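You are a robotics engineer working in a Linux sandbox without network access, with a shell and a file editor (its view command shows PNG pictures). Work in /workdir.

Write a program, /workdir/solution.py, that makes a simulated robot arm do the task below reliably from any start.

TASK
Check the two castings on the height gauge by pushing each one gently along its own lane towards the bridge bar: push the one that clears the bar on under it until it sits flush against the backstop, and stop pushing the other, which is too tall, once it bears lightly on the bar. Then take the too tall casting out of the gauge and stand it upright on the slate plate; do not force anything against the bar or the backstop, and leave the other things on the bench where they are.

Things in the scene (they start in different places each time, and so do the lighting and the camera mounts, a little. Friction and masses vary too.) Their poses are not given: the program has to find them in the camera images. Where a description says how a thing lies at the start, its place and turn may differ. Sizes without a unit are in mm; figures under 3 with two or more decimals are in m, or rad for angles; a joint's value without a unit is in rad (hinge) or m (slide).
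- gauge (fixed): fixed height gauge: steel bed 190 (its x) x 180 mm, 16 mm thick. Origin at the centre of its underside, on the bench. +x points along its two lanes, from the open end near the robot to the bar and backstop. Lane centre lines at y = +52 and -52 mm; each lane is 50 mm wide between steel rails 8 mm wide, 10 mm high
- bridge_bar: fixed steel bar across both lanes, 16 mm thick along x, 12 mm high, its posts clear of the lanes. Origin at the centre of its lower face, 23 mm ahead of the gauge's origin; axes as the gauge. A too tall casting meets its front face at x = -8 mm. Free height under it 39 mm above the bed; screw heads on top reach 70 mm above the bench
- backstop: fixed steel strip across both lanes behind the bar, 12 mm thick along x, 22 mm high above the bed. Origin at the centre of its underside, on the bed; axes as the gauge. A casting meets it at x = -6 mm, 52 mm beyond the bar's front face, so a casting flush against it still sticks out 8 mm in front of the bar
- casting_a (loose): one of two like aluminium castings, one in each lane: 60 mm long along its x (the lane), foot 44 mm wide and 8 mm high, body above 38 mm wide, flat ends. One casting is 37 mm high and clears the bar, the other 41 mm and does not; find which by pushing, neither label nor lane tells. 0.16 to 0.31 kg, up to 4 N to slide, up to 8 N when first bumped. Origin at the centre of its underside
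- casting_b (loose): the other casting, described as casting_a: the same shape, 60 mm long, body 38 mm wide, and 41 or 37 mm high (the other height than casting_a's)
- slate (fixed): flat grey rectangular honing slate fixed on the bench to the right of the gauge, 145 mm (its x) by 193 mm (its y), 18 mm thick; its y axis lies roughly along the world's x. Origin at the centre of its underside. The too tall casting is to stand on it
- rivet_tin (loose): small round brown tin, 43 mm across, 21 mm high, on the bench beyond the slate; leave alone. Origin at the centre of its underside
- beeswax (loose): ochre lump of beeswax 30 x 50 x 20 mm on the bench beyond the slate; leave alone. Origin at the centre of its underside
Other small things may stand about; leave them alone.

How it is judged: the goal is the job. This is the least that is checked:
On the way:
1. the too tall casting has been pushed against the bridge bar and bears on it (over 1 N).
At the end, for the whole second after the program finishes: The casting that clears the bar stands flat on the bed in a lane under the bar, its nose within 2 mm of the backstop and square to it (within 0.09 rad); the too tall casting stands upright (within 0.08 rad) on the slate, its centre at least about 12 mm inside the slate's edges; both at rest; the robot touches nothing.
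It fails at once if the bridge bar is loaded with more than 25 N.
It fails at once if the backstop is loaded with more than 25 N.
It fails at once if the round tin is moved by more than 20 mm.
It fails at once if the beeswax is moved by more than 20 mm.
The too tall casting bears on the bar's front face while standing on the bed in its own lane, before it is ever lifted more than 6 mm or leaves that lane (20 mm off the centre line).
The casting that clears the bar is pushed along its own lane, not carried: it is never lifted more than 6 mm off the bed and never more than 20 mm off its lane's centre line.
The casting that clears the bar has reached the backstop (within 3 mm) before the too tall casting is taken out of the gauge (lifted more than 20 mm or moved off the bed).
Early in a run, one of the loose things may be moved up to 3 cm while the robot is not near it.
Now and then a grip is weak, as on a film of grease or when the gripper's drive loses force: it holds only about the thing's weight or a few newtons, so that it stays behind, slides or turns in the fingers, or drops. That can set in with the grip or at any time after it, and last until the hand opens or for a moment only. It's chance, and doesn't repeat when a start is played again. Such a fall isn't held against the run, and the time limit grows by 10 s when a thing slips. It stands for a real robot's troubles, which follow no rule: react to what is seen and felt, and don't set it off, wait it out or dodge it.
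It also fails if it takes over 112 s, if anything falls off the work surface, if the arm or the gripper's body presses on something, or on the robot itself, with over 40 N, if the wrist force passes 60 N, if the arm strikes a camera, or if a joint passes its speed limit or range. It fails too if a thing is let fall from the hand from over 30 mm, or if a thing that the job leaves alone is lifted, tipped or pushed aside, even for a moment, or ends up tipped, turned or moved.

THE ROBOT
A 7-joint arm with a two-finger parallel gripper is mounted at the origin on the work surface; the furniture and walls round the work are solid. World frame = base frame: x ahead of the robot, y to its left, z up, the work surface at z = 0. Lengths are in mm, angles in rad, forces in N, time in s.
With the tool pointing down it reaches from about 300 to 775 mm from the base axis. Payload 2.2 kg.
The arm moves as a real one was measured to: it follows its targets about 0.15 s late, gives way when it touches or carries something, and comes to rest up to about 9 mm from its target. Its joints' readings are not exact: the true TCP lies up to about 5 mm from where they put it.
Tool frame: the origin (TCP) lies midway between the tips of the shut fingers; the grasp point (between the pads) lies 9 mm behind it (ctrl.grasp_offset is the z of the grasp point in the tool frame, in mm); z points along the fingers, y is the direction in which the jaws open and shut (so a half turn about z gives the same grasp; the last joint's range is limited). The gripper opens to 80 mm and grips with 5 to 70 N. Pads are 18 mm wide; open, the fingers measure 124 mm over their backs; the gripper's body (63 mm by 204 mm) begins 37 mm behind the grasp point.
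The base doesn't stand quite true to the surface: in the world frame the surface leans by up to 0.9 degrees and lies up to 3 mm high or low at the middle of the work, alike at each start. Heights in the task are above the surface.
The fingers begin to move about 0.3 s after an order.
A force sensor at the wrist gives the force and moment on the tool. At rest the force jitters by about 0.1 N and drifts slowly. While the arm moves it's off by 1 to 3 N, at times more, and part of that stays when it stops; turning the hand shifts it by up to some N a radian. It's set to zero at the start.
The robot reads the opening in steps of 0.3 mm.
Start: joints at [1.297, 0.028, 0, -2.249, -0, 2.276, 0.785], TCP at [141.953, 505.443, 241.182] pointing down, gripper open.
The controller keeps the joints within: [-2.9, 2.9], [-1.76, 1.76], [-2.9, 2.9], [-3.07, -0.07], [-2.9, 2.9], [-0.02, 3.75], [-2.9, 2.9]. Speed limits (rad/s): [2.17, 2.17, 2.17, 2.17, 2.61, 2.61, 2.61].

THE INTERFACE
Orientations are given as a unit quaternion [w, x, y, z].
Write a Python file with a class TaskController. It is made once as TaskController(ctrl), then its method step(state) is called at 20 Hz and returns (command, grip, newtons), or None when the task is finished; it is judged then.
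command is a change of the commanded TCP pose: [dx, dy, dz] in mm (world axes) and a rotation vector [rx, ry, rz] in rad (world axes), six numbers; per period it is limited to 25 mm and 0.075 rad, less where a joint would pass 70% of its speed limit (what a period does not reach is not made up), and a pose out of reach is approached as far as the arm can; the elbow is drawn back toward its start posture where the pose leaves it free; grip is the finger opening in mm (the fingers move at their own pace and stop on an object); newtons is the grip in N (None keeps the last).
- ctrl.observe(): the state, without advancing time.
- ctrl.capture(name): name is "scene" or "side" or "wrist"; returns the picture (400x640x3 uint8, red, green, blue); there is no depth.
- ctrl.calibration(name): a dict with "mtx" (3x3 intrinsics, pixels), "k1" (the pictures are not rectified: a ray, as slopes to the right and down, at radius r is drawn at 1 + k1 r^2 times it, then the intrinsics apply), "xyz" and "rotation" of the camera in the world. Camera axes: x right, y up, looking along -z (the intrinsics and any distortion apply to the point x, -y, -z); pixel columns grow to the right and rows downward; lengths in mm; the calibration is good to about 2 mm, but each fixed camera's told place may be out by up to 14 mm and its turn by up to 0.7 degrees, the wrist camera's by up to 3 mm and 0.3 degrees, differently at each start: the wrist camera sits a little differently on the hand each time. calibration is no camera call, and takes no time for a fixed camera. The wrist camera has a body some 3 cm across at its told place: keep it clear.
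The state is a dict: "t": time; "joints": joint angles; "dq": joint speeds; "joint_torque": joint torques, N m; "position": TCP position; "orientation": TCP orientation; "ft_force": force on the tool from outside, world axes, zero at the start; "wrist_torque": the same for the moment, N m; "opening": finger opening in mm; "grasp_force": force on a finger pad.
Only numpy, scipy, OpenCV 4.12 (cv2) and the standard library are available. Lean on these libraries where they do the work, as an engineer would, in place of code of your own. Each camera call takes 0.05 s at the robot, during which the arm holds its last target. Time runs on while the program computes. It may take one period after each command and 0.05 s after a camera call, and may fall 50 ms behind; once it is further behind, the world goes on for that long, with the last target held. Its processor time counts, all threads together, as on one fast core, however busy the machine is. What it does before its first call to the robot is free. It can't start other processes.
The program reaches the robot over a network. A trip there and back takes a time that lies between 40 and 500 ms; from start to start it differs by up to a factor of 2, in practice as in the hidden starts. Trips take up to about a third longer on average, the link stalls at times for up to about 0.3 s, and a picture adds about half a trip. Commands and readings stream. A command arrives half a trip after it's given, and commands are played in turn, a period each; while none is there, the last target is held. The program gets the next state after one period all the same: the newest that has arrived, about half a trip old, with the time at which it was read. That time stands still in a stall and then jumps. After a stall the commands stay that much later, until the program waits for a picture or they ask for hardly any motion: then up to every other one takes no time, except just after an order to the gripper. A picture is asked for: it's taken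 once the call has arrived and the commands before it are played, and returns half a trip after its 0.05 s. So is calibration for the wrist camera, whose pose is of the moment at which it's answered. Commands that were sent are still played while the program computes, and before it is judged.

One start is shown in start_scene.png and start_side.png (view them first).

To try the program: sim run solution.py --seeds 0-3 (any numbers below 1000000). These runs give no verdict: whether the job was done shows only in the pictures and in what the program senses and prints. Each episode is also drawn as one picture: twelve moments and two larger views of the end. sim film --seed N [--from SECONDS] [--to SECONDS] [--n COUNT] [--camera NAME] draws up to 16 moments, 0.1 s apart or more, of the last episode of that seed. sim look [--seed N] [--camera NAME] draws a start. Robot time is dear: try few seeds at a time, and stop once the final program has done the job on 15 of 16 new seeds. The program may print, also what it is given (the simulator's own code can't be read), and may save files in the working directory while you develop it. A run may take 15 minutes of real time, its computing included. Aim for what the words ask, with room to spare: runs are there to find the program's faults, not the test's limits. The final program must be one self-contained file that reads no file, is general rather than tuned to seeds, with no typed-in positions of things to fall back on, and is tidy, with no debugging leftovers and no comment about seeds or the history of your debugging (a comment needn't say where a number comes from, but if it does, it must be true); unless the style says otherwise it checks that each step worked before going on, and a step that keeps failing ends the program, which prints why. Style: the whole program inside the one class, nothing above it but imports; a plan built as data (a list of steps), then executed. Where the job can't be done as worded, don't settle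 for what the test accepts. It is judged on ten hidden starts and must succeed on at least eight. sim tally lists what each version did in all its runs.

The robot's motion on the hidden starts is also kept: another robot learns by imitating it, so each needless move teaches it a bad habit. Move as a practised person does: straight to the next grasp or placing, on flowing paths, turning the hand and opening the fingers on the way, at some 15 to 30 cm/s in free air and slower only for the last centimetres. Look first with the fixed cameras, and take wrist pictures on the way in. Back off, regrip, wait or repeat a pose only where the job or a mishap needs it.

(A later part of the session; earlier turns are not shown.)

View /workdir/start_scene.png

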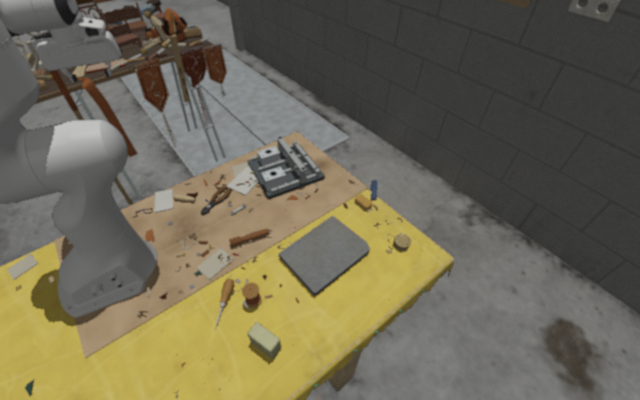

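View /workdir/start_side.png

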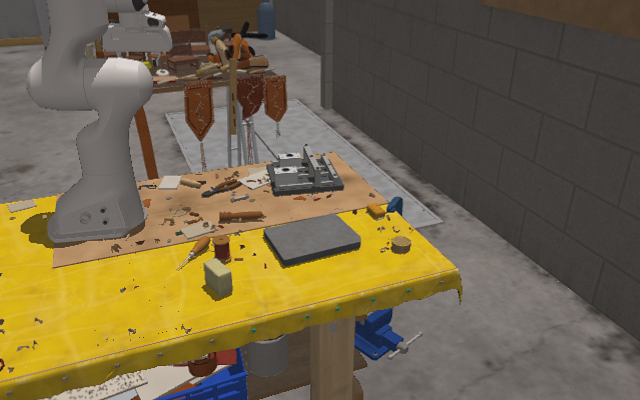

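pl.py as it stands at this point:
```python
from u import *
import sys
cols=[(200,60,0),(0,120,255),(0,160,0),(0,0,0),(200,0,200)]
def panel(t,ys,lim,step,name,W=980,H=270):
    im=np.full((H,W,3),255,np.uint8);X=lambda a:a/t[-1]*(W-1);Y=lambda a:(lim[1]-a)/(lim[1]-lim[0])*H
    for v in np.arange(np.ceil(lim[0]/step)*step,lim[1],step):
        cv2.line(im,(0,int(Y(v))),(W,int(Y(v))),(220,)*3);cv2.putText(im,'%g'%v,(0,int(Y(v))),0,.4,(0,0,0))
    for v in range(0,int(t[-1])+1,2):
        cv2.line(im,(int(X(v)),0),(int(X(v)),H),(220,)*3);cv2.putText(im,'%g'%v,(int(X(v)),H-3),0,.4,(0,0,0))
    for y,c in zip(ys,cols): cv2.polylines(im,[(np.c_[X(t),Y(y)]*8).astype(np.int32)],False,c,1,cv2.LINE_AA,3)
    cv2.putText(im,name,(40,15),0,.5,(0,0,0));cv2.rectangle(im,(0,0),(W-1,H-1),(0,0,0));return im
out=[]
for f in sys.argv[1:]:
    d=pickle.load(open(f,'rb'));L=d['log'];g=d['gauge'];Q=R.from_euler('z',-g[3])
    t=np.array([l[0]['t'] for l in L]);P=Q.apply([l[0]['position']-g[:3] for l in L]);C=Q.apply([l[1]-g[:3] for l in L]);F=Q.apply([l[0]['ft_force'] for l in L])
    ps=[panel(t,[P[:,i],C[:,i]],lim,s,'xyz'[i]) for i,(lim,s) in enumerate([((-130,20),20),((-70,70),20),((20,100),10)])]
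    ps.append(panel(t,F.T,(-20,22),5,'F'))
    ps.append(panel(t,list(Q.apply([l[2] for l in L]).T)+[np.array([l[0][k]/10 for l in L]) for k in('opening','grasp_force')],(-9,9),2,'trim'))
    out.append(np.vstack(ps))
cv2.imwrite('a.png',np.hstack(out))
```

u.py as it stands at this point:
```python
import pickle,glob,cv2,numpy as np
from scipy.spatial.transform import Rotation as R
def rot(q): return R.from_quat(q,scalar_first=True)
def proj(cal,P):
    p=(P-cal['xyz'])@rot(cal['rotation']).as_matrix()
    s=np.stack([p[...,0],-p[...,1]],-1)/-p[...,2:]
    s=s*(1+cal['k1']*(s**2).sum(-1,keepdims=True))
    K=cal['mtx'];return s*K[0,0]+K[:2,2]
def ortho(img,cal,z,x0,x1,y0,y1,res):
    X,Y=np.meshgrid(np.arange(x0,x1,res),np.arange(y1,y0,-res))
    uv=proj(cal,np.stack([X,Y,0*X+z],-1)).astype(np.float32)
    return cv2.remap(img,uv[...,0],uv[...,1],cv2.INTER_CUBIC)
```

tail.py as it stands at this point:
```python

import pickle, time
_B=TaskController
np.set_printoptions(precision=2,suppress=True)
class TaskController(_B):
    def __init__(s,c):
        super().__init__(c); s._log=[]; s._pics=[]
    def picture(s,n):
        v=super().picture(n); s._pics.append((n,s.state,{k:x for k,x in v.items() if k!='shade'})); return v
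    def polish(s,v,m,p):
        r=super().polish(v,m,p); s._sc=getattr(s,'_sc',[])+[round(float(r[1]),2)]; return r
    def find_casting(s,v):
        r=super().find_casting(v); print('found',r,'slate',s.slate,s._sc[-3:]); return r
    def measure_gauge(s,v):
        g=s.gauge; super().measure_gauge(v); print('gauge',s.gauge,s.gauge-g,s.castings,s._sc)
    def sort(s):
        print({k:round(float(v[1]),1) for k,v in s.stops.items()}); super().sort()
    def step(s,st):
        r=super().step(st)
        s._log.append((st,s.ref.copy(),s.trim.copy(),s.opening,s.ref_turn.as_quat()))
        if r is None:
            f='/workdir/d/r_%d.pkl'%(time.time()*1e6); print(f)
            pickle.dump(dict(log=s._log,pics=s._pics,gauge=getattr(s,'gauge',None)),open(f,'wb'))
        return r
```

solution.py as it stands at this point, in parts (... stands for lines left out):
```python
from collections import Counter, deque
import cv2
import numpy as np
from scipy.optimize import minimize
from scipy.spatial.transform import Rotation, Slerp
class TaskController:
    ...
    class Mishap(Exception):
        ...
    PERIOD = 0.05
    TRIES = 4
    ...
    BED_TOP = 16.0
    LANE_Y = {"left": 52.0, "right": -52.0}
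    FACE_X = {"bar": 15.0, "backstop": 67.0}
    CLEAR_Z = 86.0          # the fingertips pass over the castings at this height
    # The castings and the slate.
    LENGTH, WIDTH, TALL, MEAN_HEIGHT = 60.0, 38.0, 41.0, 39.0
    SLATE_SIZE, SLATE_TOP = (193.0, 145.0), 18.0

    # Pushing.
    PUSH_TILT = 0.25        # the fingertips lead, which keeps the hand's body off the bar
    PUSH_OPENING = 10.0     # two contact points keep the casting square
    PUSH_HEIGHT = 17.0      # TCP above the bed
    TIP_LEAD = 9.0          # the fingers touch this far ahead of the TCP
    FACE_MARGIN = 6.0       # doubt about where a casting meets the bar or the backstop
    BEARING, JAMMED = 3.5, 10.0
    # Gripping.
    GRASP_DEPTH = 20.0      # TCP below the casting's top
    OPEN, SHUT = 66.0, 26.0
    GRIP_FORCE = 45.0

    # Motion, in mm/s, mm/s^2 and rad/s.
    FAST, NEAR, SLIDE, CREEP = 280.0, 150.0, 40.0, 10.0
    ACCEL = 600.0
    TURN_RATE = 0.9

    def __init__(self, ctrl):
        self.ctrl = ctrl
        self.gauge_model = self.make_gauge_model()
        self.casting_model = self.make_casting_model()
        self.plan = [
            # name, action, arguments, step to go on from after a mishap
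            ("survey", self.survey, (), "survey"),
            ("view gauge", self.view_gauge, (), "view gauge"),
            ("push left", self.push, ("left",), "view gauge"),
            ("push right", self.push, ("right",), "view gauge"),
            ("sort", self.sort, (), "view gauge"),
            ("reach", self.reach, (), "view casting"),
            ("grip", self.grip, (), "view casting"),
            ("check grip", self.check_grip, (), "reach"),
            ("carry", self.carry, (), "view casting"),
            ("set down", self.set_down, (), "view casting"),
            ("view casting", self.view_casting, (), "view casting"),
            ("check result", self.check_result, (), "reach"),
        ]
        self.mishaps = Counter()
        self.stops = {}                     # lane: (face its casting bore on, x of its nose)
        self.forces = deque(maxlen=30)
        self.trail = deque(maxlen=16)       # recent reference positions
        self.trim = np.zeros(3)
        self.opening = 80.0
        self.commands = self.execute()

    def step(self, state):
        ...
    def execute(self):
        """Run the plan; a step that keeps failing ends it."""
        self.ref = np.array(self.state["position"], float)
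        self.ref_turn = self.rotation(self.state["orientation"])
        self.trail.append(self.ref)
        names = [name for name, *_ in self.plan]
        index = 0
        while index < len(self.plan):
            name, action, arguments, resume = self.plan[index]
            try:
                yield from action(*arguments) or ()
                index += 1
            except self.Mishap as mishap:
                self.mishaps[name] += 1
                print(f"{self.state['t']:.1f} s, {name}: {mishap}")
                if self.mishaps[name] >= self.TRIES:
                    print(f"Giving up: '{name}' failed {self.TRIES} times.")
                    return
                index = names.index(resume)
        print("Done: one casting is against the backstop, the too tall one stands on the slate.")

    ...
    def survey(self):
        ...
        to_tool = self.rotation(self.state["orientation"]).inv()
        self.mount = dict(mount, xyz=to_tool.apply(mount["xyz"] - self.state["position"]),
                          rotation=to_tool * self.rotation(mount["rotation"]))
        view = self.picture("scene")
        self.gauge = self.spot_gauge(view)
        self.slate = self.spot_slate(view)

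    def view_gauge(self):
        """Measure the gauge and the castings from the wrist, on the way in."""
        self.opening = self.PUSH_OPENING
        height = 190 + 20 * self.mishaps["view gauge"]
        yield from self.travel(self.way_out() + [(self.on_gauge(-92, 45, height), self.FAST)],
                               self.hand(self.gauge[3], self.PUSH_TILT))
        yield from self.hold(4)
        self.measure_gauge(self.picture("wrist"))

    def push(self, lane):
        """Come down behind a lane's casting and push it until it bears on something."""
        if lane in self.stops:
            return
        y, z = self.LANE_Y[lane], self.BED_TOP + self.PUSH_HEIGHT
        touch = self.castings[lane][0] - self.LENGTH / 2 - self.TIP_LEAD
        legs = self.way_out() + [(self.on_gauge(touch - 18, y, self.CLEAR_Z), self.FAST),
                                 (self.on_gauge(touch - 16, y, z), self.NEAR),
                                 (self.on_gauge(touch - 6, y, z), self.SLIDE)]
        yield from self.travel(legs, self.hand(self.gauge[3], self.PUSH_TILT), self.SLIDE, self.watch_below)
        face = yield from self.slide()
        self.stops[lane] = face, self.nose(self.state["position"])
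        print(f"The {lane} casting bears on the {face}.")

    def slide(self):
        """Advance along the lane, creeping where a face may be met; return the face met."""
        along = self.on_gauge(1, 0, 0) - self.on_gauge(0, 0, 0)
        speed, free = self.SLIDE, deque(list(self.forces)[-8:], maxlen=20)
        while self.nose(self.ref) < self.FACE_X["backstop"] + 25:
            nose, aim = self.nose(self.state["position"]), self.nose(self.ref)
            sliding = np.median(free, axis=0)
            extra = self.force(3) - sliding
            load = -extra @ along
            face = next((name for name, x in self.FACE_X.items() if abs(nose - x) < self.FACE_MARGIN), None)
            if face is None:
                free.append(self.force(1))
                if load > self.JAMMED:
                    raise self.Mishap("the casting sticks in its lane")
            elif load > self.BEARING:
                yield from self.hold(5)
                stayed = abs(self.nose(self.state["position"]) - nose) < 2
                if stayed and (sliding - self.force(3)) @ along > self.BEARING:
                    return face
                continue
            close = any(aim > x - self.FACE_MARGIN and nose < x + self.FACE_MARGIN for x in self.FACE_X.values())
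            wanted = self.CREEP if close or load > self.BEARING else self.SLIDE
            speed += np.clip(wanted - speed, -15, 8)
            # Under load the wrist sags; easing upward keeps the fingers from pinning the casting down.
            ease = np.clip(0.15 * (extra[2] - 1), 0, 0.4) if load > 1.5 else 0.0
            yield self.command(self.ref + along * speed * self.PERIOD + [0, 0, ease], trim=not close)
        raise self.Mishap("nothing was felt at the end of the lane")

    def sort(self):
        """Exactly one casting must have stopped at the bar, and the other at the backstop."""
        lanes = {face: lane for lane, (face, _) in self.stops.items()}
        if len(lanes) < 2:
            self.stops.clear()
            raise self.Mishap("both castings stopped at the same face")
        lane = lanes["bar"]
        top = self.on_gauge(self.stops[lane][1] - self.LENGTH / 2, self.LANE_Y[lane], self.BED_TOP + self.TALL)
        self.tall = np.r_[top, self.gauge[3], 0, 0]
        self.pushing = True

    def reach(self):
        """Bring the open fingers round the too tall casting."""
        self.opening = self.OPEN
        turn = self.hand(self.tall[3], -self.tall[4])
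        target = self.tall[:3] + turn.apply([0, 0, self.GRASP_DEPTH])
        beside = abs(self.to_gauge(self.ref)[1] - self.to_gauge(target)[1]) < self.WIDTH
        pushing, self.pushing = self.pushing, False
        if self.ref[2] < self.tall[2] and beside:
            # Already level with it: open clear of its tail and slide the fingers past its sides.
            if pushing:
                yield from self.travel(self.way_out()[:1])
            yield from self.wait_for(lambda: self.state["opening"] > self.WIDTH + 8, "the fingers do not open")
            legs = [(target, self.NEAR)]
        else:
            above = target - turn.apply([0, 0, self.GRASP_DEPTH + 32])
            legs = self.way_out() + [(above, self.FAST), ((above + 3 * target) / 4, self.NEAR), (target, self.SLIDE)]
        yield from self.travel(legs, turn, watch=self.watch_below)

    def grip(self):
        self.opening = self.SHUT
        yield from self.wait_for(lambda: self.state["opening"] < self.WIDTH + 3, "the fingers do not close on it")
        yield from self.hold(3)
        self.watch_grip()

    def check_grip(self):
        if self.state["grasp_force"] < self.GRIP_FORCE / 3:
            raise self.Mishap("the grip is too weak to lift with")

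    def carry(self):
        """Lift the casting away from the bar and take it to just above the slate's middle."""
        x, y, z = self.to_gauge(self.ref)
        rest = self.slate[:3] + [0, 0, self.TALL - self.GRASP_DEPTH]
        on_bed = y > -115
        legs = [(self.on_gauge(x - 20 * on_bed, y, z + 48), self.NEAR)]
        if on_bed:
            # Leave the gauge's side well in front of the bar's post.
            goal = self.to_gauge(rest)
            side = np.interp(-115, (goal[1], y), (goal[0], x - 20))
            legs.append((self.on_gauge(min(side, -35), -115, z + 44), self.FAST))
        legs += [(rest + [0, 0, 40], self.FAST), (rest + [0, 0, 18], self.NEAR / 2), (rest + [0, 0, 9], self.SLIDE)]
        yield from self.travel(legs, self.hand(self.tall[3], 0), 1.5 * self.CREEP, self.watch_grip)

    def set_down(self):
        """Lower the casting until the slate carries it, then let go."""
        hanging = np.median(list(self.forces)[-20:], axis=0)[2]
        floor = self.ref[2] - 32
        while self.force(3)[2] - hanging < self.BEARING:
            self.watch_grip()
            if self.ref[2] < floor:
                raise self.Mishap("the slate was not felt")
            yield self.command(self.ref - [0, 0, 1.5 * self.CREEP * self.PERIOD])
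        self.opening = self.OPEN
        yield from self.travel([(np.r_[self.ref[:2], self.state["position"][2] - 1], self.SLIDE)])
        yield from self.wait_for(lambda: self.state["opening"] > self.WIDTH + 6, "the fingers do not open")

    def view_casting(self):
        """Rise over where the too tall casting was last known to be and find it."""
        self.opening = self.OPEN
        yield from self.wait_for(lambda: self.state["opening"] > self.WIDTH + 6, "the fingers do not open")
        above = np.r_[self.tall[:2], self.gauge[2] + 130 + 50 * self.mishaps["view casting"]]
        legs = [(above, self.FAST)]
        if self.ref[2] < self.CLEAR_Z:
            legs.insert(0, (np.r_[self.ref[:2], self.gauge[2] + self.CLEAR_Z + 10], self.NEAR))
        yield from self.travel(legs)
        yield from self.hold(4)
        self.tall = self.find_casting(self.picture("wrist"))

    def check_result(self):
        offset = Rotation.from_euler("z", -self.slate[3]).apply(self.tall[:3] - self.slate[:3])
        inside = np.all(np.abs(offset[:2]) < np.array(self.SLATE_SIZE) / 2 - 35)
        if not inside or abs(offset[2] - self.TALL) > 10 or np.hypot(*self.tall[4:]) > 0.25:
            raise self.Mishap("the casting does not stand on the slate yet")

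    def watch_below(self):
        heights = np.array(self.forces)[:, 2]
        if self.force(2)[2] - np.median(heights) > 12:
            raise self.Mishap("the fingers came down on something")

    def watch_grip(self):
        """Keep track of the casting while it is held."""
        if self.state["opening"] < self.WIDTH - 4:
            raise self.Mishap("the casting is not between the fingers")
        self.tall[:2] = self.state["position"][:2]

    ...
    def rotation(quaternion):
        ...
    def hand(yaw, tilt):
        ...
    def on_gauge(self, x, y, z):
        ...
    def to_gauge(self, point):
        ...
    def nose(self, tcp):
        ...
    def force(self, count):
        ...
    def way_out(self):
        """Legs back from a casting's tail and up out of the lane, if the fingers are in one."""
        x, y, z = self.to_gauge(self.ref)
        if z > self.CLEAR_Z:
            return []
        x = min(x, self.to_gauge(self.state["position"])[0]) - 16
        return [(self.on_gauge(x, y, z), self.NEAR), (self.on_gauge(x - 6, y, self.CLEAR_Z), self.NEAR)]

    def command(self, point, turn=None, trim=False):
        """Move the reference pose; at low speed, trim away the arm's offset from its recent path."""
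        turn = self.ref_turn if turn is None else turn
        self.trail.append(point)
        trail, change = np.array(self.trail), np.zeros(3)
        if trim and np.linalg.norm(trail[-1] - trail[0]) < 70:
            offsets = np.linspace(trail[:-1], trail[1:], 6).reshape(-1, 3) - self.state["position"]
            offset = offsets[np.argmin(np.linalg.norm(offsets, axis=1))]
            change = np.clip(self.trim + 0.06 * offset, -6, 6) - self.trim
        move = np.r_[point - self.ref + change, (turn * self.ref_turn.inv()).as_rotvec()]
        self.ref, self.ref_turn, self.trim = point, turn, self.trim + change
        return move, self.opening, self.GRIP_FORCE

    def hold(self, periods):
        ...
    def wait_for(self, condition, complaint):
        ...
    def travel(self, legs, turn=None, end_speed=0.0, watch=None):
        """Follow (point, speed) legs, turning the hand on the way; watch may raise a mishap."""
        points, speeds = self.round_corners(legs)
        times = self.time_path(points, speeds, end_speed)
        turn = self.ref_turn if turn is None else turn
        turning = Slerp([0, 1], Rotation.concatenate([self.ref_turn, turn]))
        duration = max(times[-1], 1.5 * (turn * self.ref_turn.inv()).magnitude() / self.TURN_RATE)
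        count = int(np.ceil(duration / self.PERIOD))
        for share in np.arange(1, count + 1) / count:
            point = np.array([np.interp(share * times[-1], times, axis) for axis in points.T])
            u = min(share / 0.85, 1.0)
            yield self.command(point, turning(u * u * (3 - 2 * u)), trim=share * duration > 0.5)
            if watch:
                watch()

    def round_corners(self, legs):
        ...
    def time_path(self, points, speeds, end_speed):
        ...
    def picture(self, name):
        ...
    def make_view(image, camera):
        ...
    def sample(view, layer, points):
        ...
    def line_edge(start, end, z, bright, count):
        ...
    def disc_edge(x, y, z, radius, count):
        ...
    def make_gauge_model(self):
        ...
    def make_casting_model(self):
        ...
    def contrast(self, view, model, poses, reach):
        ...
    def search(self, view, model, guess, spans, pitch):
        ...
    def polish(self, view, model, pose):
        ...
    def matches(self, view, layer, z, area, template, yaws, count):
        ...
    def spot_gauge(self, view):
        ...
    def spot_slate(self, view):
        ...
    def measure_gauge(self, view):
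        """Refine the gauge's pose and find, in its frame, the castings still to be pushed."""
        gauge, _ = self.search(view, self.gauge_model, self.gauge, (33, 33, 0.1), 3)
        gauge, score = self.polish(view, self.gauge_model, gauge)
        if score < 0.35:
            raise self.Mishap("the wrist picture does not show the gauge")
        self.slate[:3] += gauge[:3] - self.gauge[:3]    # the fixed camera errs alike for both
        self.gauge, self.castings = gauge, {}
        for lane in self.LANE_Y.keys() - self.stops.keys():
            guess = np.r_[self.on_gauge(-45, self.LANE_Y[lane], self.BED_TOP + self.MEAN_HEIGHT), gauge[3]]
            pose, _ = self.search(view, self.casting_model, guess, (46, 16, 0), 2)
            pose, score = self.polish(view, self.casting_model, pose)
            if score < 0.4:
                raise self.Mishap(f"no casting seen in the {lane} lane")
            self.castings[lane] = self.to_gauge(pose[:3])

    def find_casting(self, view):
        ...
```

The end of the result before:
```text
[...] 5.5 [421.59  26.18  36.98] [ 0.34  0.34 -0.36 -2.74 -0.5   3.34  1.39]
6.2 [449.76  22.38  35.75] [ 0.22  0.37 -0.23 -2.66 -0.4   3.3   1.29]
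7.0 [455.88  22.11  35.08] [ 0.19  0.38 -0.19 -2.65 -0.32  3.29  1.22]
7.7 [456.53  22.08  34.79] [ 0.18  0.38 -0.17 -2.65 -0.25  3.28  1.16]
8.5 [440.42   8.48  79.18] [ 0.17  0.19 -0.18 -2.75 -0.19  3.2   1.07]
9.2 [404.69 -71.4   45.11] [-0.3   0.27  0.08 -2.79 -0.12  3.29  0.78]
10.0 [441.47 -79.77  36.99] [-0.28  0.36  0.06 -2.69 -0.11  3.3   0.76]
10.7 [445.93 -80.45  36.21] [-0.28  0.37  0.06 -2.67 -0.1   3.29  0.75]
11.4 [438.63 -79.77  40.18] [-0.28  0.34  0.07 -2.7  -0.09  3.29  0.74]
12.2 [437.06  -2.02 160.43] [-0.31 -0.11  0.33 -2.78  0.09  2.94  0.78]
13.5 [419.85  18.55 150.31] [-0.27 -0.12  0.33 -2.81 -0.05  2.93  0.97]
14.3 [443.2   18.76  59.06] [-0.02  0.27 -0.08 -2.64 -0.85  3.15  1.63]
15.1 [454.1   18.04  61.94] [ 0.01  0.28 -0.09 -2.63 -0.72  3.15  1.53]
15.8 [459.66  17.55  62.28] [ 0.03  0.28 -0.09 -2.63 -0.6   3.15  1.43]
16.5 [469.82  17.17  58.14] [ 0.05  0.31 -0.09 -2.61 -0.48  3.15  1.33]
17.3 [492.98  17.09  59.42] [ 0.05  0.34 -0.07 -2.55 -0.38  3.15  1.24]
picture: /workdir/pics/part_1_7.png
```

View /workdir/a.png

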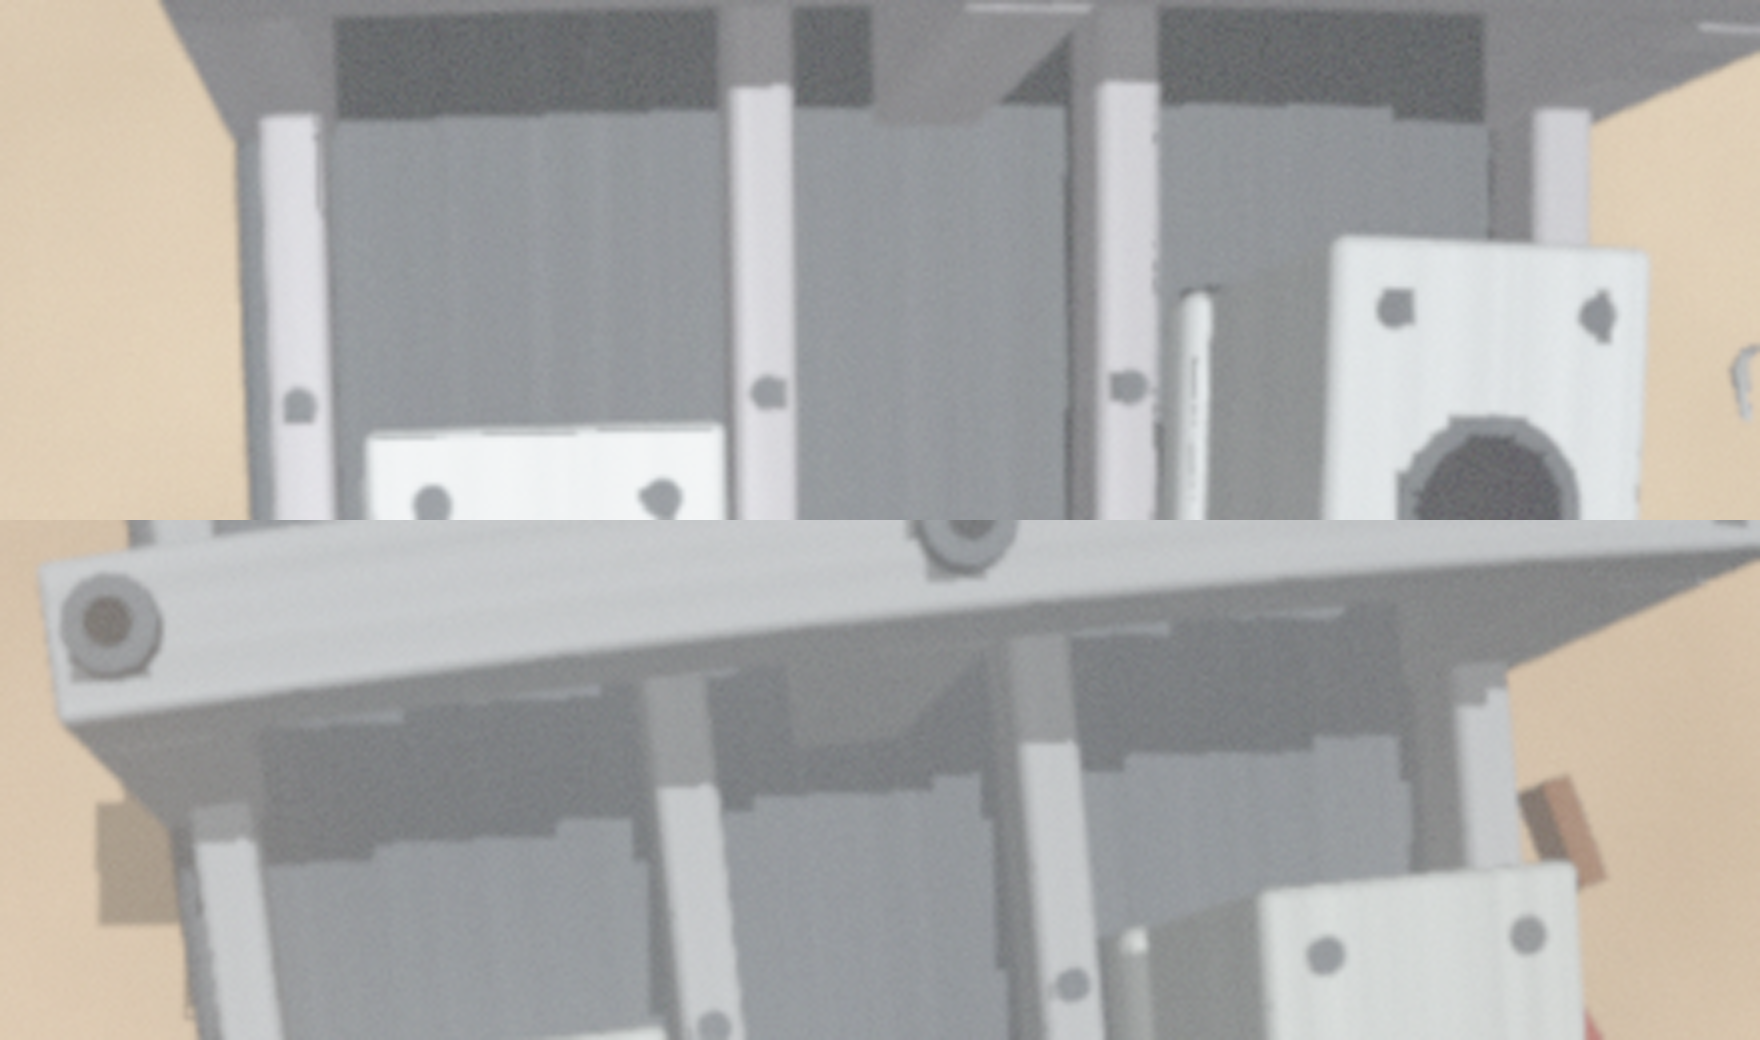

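```bash
cd /workdir; python3 pl.py d/r_1799219492402573.pkl d/r_1799219499247999.pkl; sim film --seed 6 --from 15 --to 17.2 --n 12 --camera wrist
```

View /workdir/a.png

View /workdir/pics/part_2_6.png

```text
picture: /workdir/pics/part_2_6.png
```

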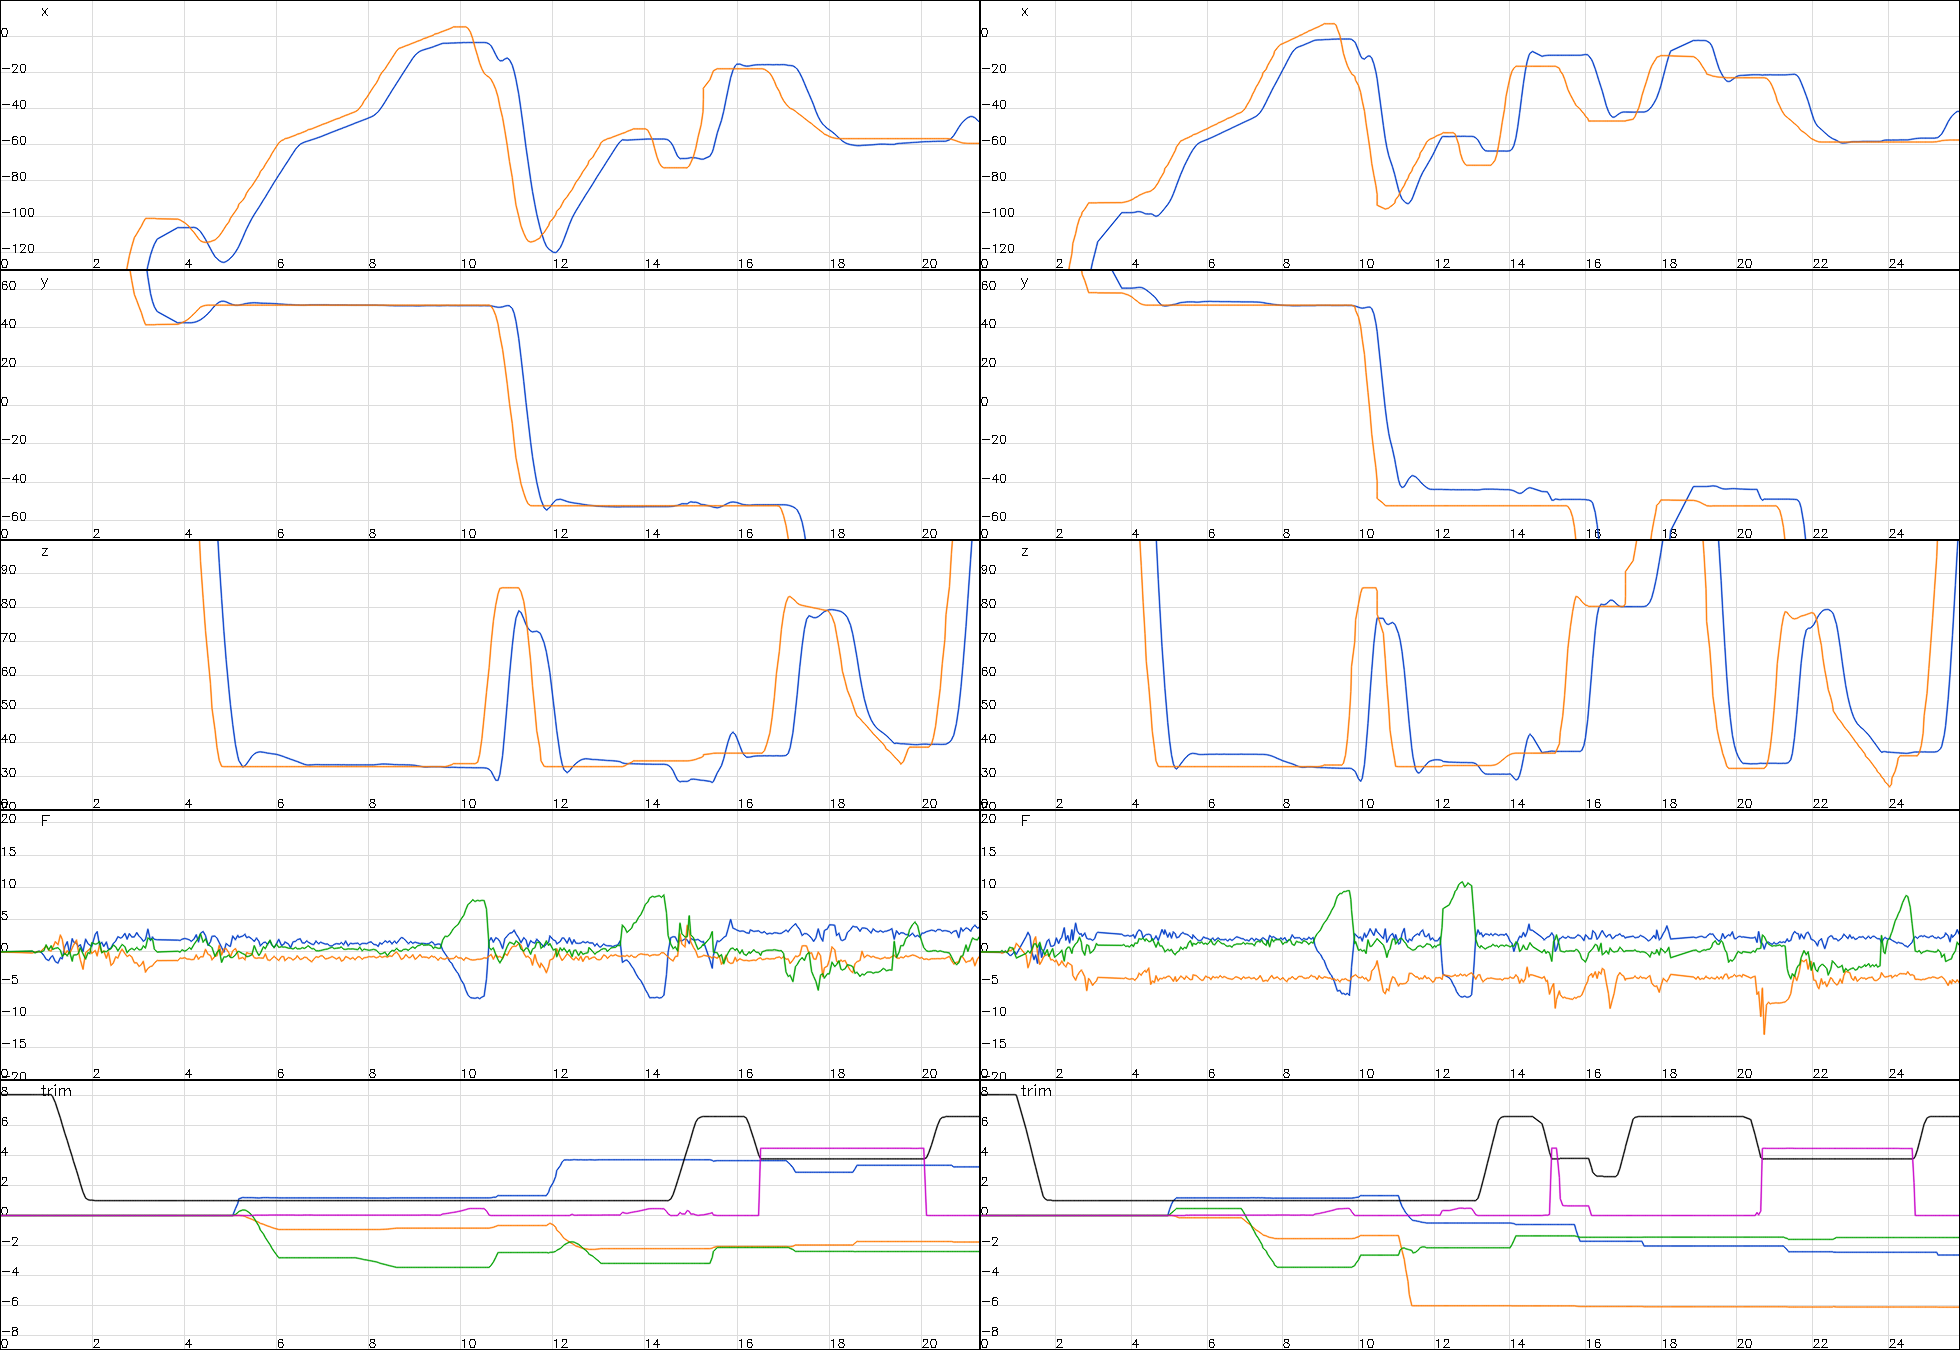

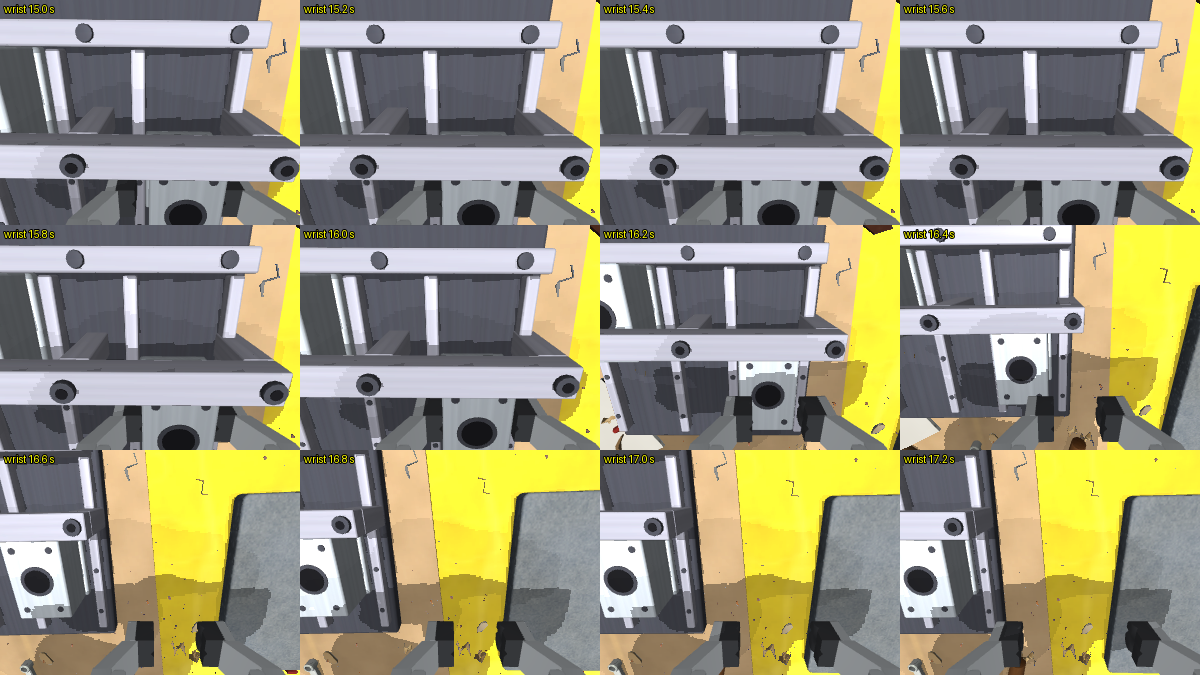

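```bash
cd /workdir; cat > kin.py <<'E'
from u import *
from scipy.optimize import least_squares
np.set_printoptions(precision=2,suppress=True,linewidth=200)
A=[0,0,0,.0825,-.0825,0,.088];D=[.333,0,.316,0,.384,0,0];AL=np.array([0,-1,1,1,-1,1,1])*np.pi/2
def fk(q):
    T=np.eye(4);zs=[];ps=[]
    for a,d,al,t in zip(A,D,AL,q):
        M=np.eye(4);M[:3,:3]=R.from_euler('XZ',[al,t]).as_matrix();M[:3,3]=[a,-np.sin(al)*d,np.cos(al)*d];T=T@M;zs.append(T[:3,2]);ps.append(T[:3,3])
    p=T[:3,3]+T[:3,2]*.2192;return p,T[:3,2],np.array([np.r_[np.cross(z,p-o),z] for z,o in zip(zs,ps)]).T
print(fk([1.297,0.028,0,-2.249,0,2.276,.785])[0])
lim=.7*np.array([2.17]*4+[2.61]*3)
for tilt in (0,.06,.12,.25):
  for x in (.36,.40,.45):
    o=[]
    for z in (.035,.08,.12,.19):
        f=lambda v:np.r_[fk([0,v[0],0,v[1],0,v[2],0])[0][[0,2]]-[x,z],fk([0,v[0],0,v[1],0,v[2],0])[1][0]-np.sin(tilt)]
        v=least_squares(f,[.2,-2.6,2.9]).x;J=fk([0,v[0],0,v[1],0,v[2],0])[2]
        o.append(1000/np.abs(np.linalg.pinv(J)[:,1]/lim).max())
    print(tilt,x,np.round(o))
E
python3 kin.py
```

```text
[0.14 0.51 0.24]
0 0.36 [568. 640. 753. 853.]
0 0.4 [649. 673. 749. 863.]
0 0.45 [739. 745. 778. 868.]
0.06 0.36 [394. 504. 669. 802.]
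0.06 0.4 [486. 560. 657. 808.]
0.06 0.45 [596. 654. 687. 806.]
0.12 0.36 [321. 338. 581. 750.]
0.12 0.4 [371. 442. 553. 751.]
0.12 0.45 [470. 567. 586. 739.]
0.25 0.36 [381. 192. 308. 643.]
0.25 0.4 [350. 163. 275. 630.]
0.25 0.45 [349. 267. 335. 579.]
```

```bash
cd /workdir; python3 - <<'E'
s=open('solution.py').read()
def rep(a,b):
    global s
    assert s.count(a)==1,a
    s=s.replace(a,b)
def between(a,b,new):
    global s
    i=s.index(a);j=s.index(b,i);s=s[:i]+new+s[j:]
between('    # Pushing.','    # Gripping.','''    # Pushing.
    VIEW_TILT = 0.2         # brings the bar into the wrist camera's view
    PUSH_TILT = 0.08        # the fingertips lead; much more and the wrist nears a singularity
    PUSH_OPENING = 10.0     # two contact points keep the casting square
    PUSH_HEIGHT = 18.0      # TCP above the bed
    STEER = 0.025           # inward heading, so that the foot cannot catch on the bar's outer post
    TIP_LEAD = 10.0         # the fingers touch this far ahead of the TCP
    FACE_MARGIN = 6.0       # doubt about where a casting meets the bar or the backstop
    TOUCH, BEARING, JAMMED = 2.5, 3.5, 10.0     # loads beyond that of sliding
''')
rep("FAST, NEAR, SLIDE, CREEP = 280.0, 150.0, 40.0, 10.0","FAST, CROSS, NEAR, SLIDE, SLOW, CREEP = 280.0, 220.0, 150.0, 40.0, 15.0, 9.0")
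rep('''            ("push left",''','''            ("free snag", self.free_snag, (), "view gauge"),
            ("push left",''')
rep('self.sort, (), "view gauge"','self.sort, (), "free snag"')
between('    def view_gauge(','    def grip(','''    def view_gauge(self):
        """Measure the gauge and the castings from the wrist, on the way in."""
        self.opening = self.PUSH_OPENING
        height = 195 + 20 * self.mishaps["view gauge"]
        yield from self.travel(self.way_out() + [(self.on_gauge(-86, 48, height), self.FAST)],
                               self.hand(self.gauge[3], self.VIEW_TILT))
        yield from self.hold(4)
        self.measure_gauge(self.picture("wrist"))

    def free_snag(self):
        """If both castings stopped at the bar, one has snagged: draw it back along its lane to try again."""
        stuck = sorted((lane for lane, (face, _) in self.stops.items() if face == "bar"), key=self.tops.get)
        if len(stuck) < 2:
            return
        lane = stuck[self.mishaps["sort"] % 3 == 0]     # the one that looks lower gets the first tries
        self.casting = self.stopped_pose(lane)
        x = self.stops.pop(lane)[1] - self.LENGTH / 2
        yield from self.reach()
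        yield from self.grip()
        y, z = self.LANE_Y[lane], self.to_gauge(self.ref)[2]
        yield from self.travel([(self.on_gauge(x - 18, y - 2 * np.sign(y), z), self.SLIDE)])
        yield from self.release()
        yield from self.travel([(self.on_gauge(x - 22, y, self.CLEAR_Z + 5), self.NEAR)])
        self.centres[lane] = x - 20

    def push(self, lane):
        """Come down behind a lane's casting and push it until it bears on something."""
        if lane in self.stops:
            return
        self.opening = self.PUSH_OPENING
        y, z = self.LANE_Y[lane], self.BED_TOP + self.PUSH_HEIGHT
        steer = -self.STEER * np.sign(y)
        touch = self.centres[lane] - self.LENGTH / 2 - self.TIP_LEAD
        legs = self.way_out() + [(self.on_gauge(touch - 18, y, self.CLEAR_Z), self.CROSS),
                                 (self.on_gauge(touch - 17, y, z), self.NEAR),
                                 (self.on_gauge(touch - 11, y, z), self.SLIDE)]
        yield from self.travel(legs, self.hand(self.gauge[3] + steer, self.PUSH_TILT), self.SLOW, self.watch_below)
        yield from self.line_up(touch - 3)
        face = yield from self.slide(steer)
        self.stops[lane] = face, self.nose(self.state["position"])
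        print(f"The {lane} casting bears on the {face}.")

    def line_up(self, limit):
        """Close in, no further than gauge x = limit, until the fingertips run true along the lane."""
        for _ in range(80):
            _, aside, above = self.to_gauge(self.ref) - self.to_gauge(self.state["position"])
            if abs(aside) < 1.5 and abs(above) < 3:
                return
            self.watch_below()
            arrived = self.to_gauge(self.state["position"])[2] < self.BED_TOP + self.PUSH_HEIGHT + 6
            speed = self.SLOW if self.to_gauge(self.ref)[0] < limit else 0.0
            yield self.advance(0.0, speed, self.ref_turn, arrived or not speed)
        raise self.Mishap("the fingers do not line up with the lane")

    def slide(self, steer):
        """Push along the lane, creeping where a face may be met; return the face met."""
        along = self.on_gauge(1, 0, 0) - self.on_gauge(0, 0, 0)
        speed, free, heard = self.SLOW, deque(list(self.forces)[-8:], maxlen=20), deque(maxlen=3)
        while self.nose(self.ref) < self.FACE_X["backstop"] + 25:
            nose, aim = self.nose(self.state["position"]), self.nose(self.ref)
            sliding = np.median(free, axis=0)
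            load = (sliding - self.force(2)) @ along
            face = next((name for name, x in self.FACE_X.items() if abs(nose - x) < self.FACE_MARGIN), None)
            if face is None:
                free.append(self.force(1))
                if load > self.JAMMED:
                    raise self.Mishap("the casting sticks in its lane")
            elif load > self.TOUCH:
                yield from self.hold(7)
                stayed = abs(self.nose(self.state["position"]) - nose) < 2
                if stayed and (sliding - self.force(3)) @ along > self.BEARING:
                    return face
            close = any(aim > x - self.FACE_MARGIN and nose < x + self.FACE_MARGIN for x in self.FACE_X.values())
            wanted = self.CREEP if close or load > self.BEARING else self.SLIDE
            heard.append(self.state["t"])
            if close and len(heard) == heard.maxlen and heard[0] == heard[-1]:
                wanted = 0.0    # the link has stalled: do not push on without feeling
            speed += np.clip(wanted - speed, -15, 8)
            heading = steer * np.clip((self.FACE_X["bar"] + 30 - aim) / 15, 0, 1)
            yield self.advance(heading, speed, self.hand(self.gauge[3] + heading, self.PUSH_TILT), load < 1.5)
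        raise self.Mishap("nothing was felt at the end of the lane")

    def sort(self):
        """Exactly one casting must have stopped at the bar, and the other at the backstop."""
        lanes = {face: lane for lane, (face, _) in self.stops.items()}
        if len(lanes) < 2:
            raise self.Mishap(f"both castings stopped at the {next(iter(lanes))}")
        self.casting = self.stopped_pose(lanes["bar"])

    def reach(self):
        """Bring the open fingers round the casting."""
        self.opening = self.OPEN
        turn = self.hand(self.casting[3], -self.casting[4])
        target = self.casting[:3] + turn.apply([0, 0, self.GRASP_DEPTH])
        ahead, aside, _ = self.to_gauge(target) - self.to_gauge(self.ref)
        if self.ref[2] < self.casting[2] and abs(aside) < self.WIDTH:
            # Already level with it: open clear of its tail and slide the fingers past its sides.
            if ahead > self.LENGTH / 3:
                yield from self.travel(self.way_out()[:1])
            yield from self.release()
            legs = [((self.ref + 3 * target) / 4, self.NEAR), (target, self.SLIDE)]
        else:
            above = target - turn.apply([0, 0, self.GRASP_DEPTH + 32])
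            legs = self.way_out() + [(above, self.CROSS), ((above + 3 * target) / 4, self.NEAR), (target, self.SLIDE)]
        yield from self.travel(legs, turn, watch=self.watch_below)

''')
s=s.replace('self.tall','self.casting').replace('1.5 * self.CREEP','self.SLOW')
rep('''        self.opening = self.OPEN
        yield from self.travel([(np.r_[self.ref[:2], self.state["position"][2] - 1], self.SLIDE)])
        yield from self.wait_for(lambda: self.state["opening"] > self.WIDTH + 6, "the fingers do not open")
''','''        self.opening = self.OPEN
        yield from self.travel([(np.r_[self.ref[:2], self.state["position"][2] - 1], self.SLIDE)])
''')
rep('''        self.opening = self.OPEN
        yield from self.wait_for(lambda: self.state["opening"] > self.WIDTH + 6, "the fingers do not open")
''','''        yield from self.release()
''')
rep('''    def watch_below(self):''','''    def release(self):
        self.opening = self.OPEN
        yield from self.wait_for(lambda: self.state["opening"] > self.WIDTH + 6, "the fingers do not open")

    def stopped_pose(self, lane):
        top = self.on_gauge(self.stops[lane][1] - self.LENGTH / 2, self.LANE_Y[lane], self.BED_TOP + self.TALL)
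        return np.r_[top, self.gauge[3], 0, 0]

    def watch_below(self):''')
rep("return [(self.on_gauge(x, y, z), self.NEAR),","return [(self.on_gauge(x, y, z + 6), self.NEAR),")
between('    def command(','    def hold(','''    def command(self, point, turn=None, offset=0.0):
        """Move the reference pose, and trim away a share of the arm's offset from its path."""
        turn = self.ref_turn if turn is None else turn
        move = np.r_[point - self.ref + 0.07 * np.clip(offset, -6, 6), (turn * self.ref_turn.inv()).as_rotvec()]
        self.ref, self.ref_turn = point, turn
        self.trail.append(point)
        return move, self.opening, self.GRIP_FORCE

    def path_offset(self):
        """From the TCP to the nearest point of the recent path; zero while that was run at speed."""
        trail = np.array(self.trail)
        if len(trail) < self.trail.maxlen or np.linalg.norm(np.diff(trail, axis=0), axis=1).sum() > 70:
            return 0.0
        offsets = np.linspace(trail[:-1], trail[1:], 6).reshape(-1, 3) - self.state["position"]
        return offsets[np.argmin(np.linalg.norm(offsets, axis=1))]

    def advance(self, heading, speed, turn, trim):
        """One period's level move at a heading to the lanes, with trim across that direction."""
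        yaw = self.gauge[3] + heading
        along = np.array([np.cos(yaw), np.sin(yaw), 0])
        offset = self.ref - self.state["position"]
        return self.command(self.ref + along * speed * self.PERIOD, turn, trim * (offset - along * (offset @ along)))

''')
rep("trim=share * duration > 0.5)","self.path_offset() * (share * duration > 0.5))")
rep("        self.trim = np.zeros(3)\n","")
rep("        self.trail.append(self.ref)\n","")
rep("        self.forces = deque(maxlen=30)","        self.centres, self.tops = {}, {}    # lane: gauge x and z of its casting's top face\n        self.forces = deque(maxlen=30)")
rep("self.gauge, self.castings = gauge, {}","self.gauge = gauge")
rep("self.castings[lane] = self.to_gauge(pose[:3])","self.centres[lane], _, self.tops[lane] = self.to_gauge(pose[:3])")
rep('''        if self.state["opening"] < self.WIDTH - 4:''','''        if self.state["opening"] < self.WIDTH - 3:''')
rep('''        yield from self.hold(3)
        self.watch_grip()''','''        yield from self.hold(4)
        self.watch_grip()''')
rep('''self.NEAR)]
        if on_bed:''','''self.NEAR)]
        if on_bed:''')
open('solution.py','w').write(s)
t=open('tail.py').read()
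t=t.replace("s.castings","{k:(round(float(v),1),round(float(s.tops[k]),1)) for k,v in s.centres.items()}").replace("s.trim.copy()","s._sum-s.ref+s._r0")
t=t.replace("        r=super().step(st)\n","        if not s._log: s._r0=st['position'].copy(); s._sum=np.zeros(3)\n        r=super().step(st)\n        if r is not None: s._sum=s._sum+r[0][:3]\n")
open('tail.py','w').write(t)
E
mv d/r_* d/old; cat solution.py tail.py > dev.py; sim run dev.py --seeds 6-9
```

```text
seed 6: ran (29.8 s, 0.38 s of it while the program computed)
  peaks (forces smoothed over 0.04 s; joint_speed as a share of its limit): {'wrist_N': 9.61, 'joint_speed': 0.63}
  printed:
    gauge [473.27 -41.88   2.03  -0.04] [  1.71 -11.88   2.03   0.03] {'right': (-39.8, 55.5), 'left': (-30.3, 50.2)} [0.69, 0.76, 0.78]
    The left casting bears on the backstop.
    The right casting bears on the bar.
    {'left': 67.7, 'right': 12.8}
    18.7 s, carry: the casting is not between the fingers
    found [451.07 -93.34  59.04  -0.04  -0.01   0.02] slate [ 403.71 -313.88   20.03   -0.1 ] [0.73, 0.73, 0.73]
    21.2 s, check result: the casting does not stand on the slate yet
    found [ 403.1  -311.84   60.47   -0.04   -0.     -0.01] slate [ 403.71 -313.88   20.03   -0.1 ] [0.8, 0.8, 0.8]
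    Done: one casting is against the backstop, the too tall one stands on the slate.
    /workdir/d/r_1799219749218917.pkl
seed 7: ran (25.38 s, 0.3 s of it while the program computed)
  peaks (forces smoothed over 0.04 s; joint_speed as a share of its limit): {'wrist_N': 9.39, 'joint_speed': 0.36}
  printed:
    gauge [505.72 -35.76  -0.11  -0.08] [12.83  1.24 -0.11  0.05] {'left': (-51.1, 57.0), 'right': (-36.2, 51.1)} [0.63, 0.86, 0.8]
    The left casting bears on the bar.
    The right casting bears on the backstop.
    {'left': 15.7, 'right': 65.2}
    found [ 389.74 -352.07   62.22   -0.09   -0.04    0.01] slate [ 390.83 -357.76   17.89    0.1 ] [0.64, 0.64, 0.64]
    Done: one casting is against the backstop, the too tall one stands on the slate.
    /workdir/d/r_1799219742530855.pkl
seed 8: ran (25.28 s, 0.23 s of it while the program computed)
  peaks (forces smoothed over 0.04 s; joint_speed as a share of its limit): {'wrist_N': 7.8, 'joint_speed': 0.31}
  printed:
    gauge [534.93  22.76  -1.65   0.08] [-1.95 10.76 -1.65  0.02] {'left': (-34.1, 55.2), 'right': (-57.6, 57.0)} [0.67, 0.85, 0.72]
    The left casting bears on the backstop.
    The right casting bears on the bar.
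    {'left': 69.0, 'right': 14.3}
    found [ 417.79 -292.59   61.11    0.09   -0.02   -0.01] slate [ 424.05 -297.24   16.35   -0.1 ] [0.75, 0.75, 0.75]
    Done: one casting is against the backstop, the too tall one stands on the slate.
    /workdir/d/r_1799219746263003.pkl
seed 9: ran (31.58 s, 0.34 s of it while the program computed)
  peaks (forces smoothed over 0.04 s; joint_speed as a share of its limit): {'wrist_N': 11.36, 'joint_speed': 0.7}
  printed:
    gauge [467.28 -64.12   0.17   0.08] [ 13.28 -10.12   0.17   0.01] {'right': (-59.8, 55.4), 'left': (-38.5, 52.4)} [0.58, 0.69, 0.74]
    8.8 s, push left: the fingers do not line up with the lane
    gauge [465.23 -63.54   0.4    0.08] [-2.05  0.58  0.22 -0.  ] {'right': (-59.7, 57.6), 'left': (-38.6, 53.6)} [0.58, 0.69, 0.74, 0.58, 0.71, 0.8]
    The left casting bears on the backstop.
    The right casting bears on the bar.
    {'left': 69.7, 'right': 15.2}
    found [ 362.49 -323.46   59.87    0.07   -0.01   -0.01] slate [ 369.23 -325.54   18.4     0.  ] [0.73, 0.72, 0.72]
    Done: one casting is against the backstop, the too tall one stands on the slate.
    /workdir/d/r_1799219749233876.pkl
seed 6 drawn, picture: /workdir/pics/film_20_6.png
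seed 7 drawn, picture: /workdir/pics/film_20_7.png
seed 8 drawn, picture: /workdir/pics/film_20_8.png
seed 9 drawn, picture: /workdir/pics/film_20_9.png
4 run
```

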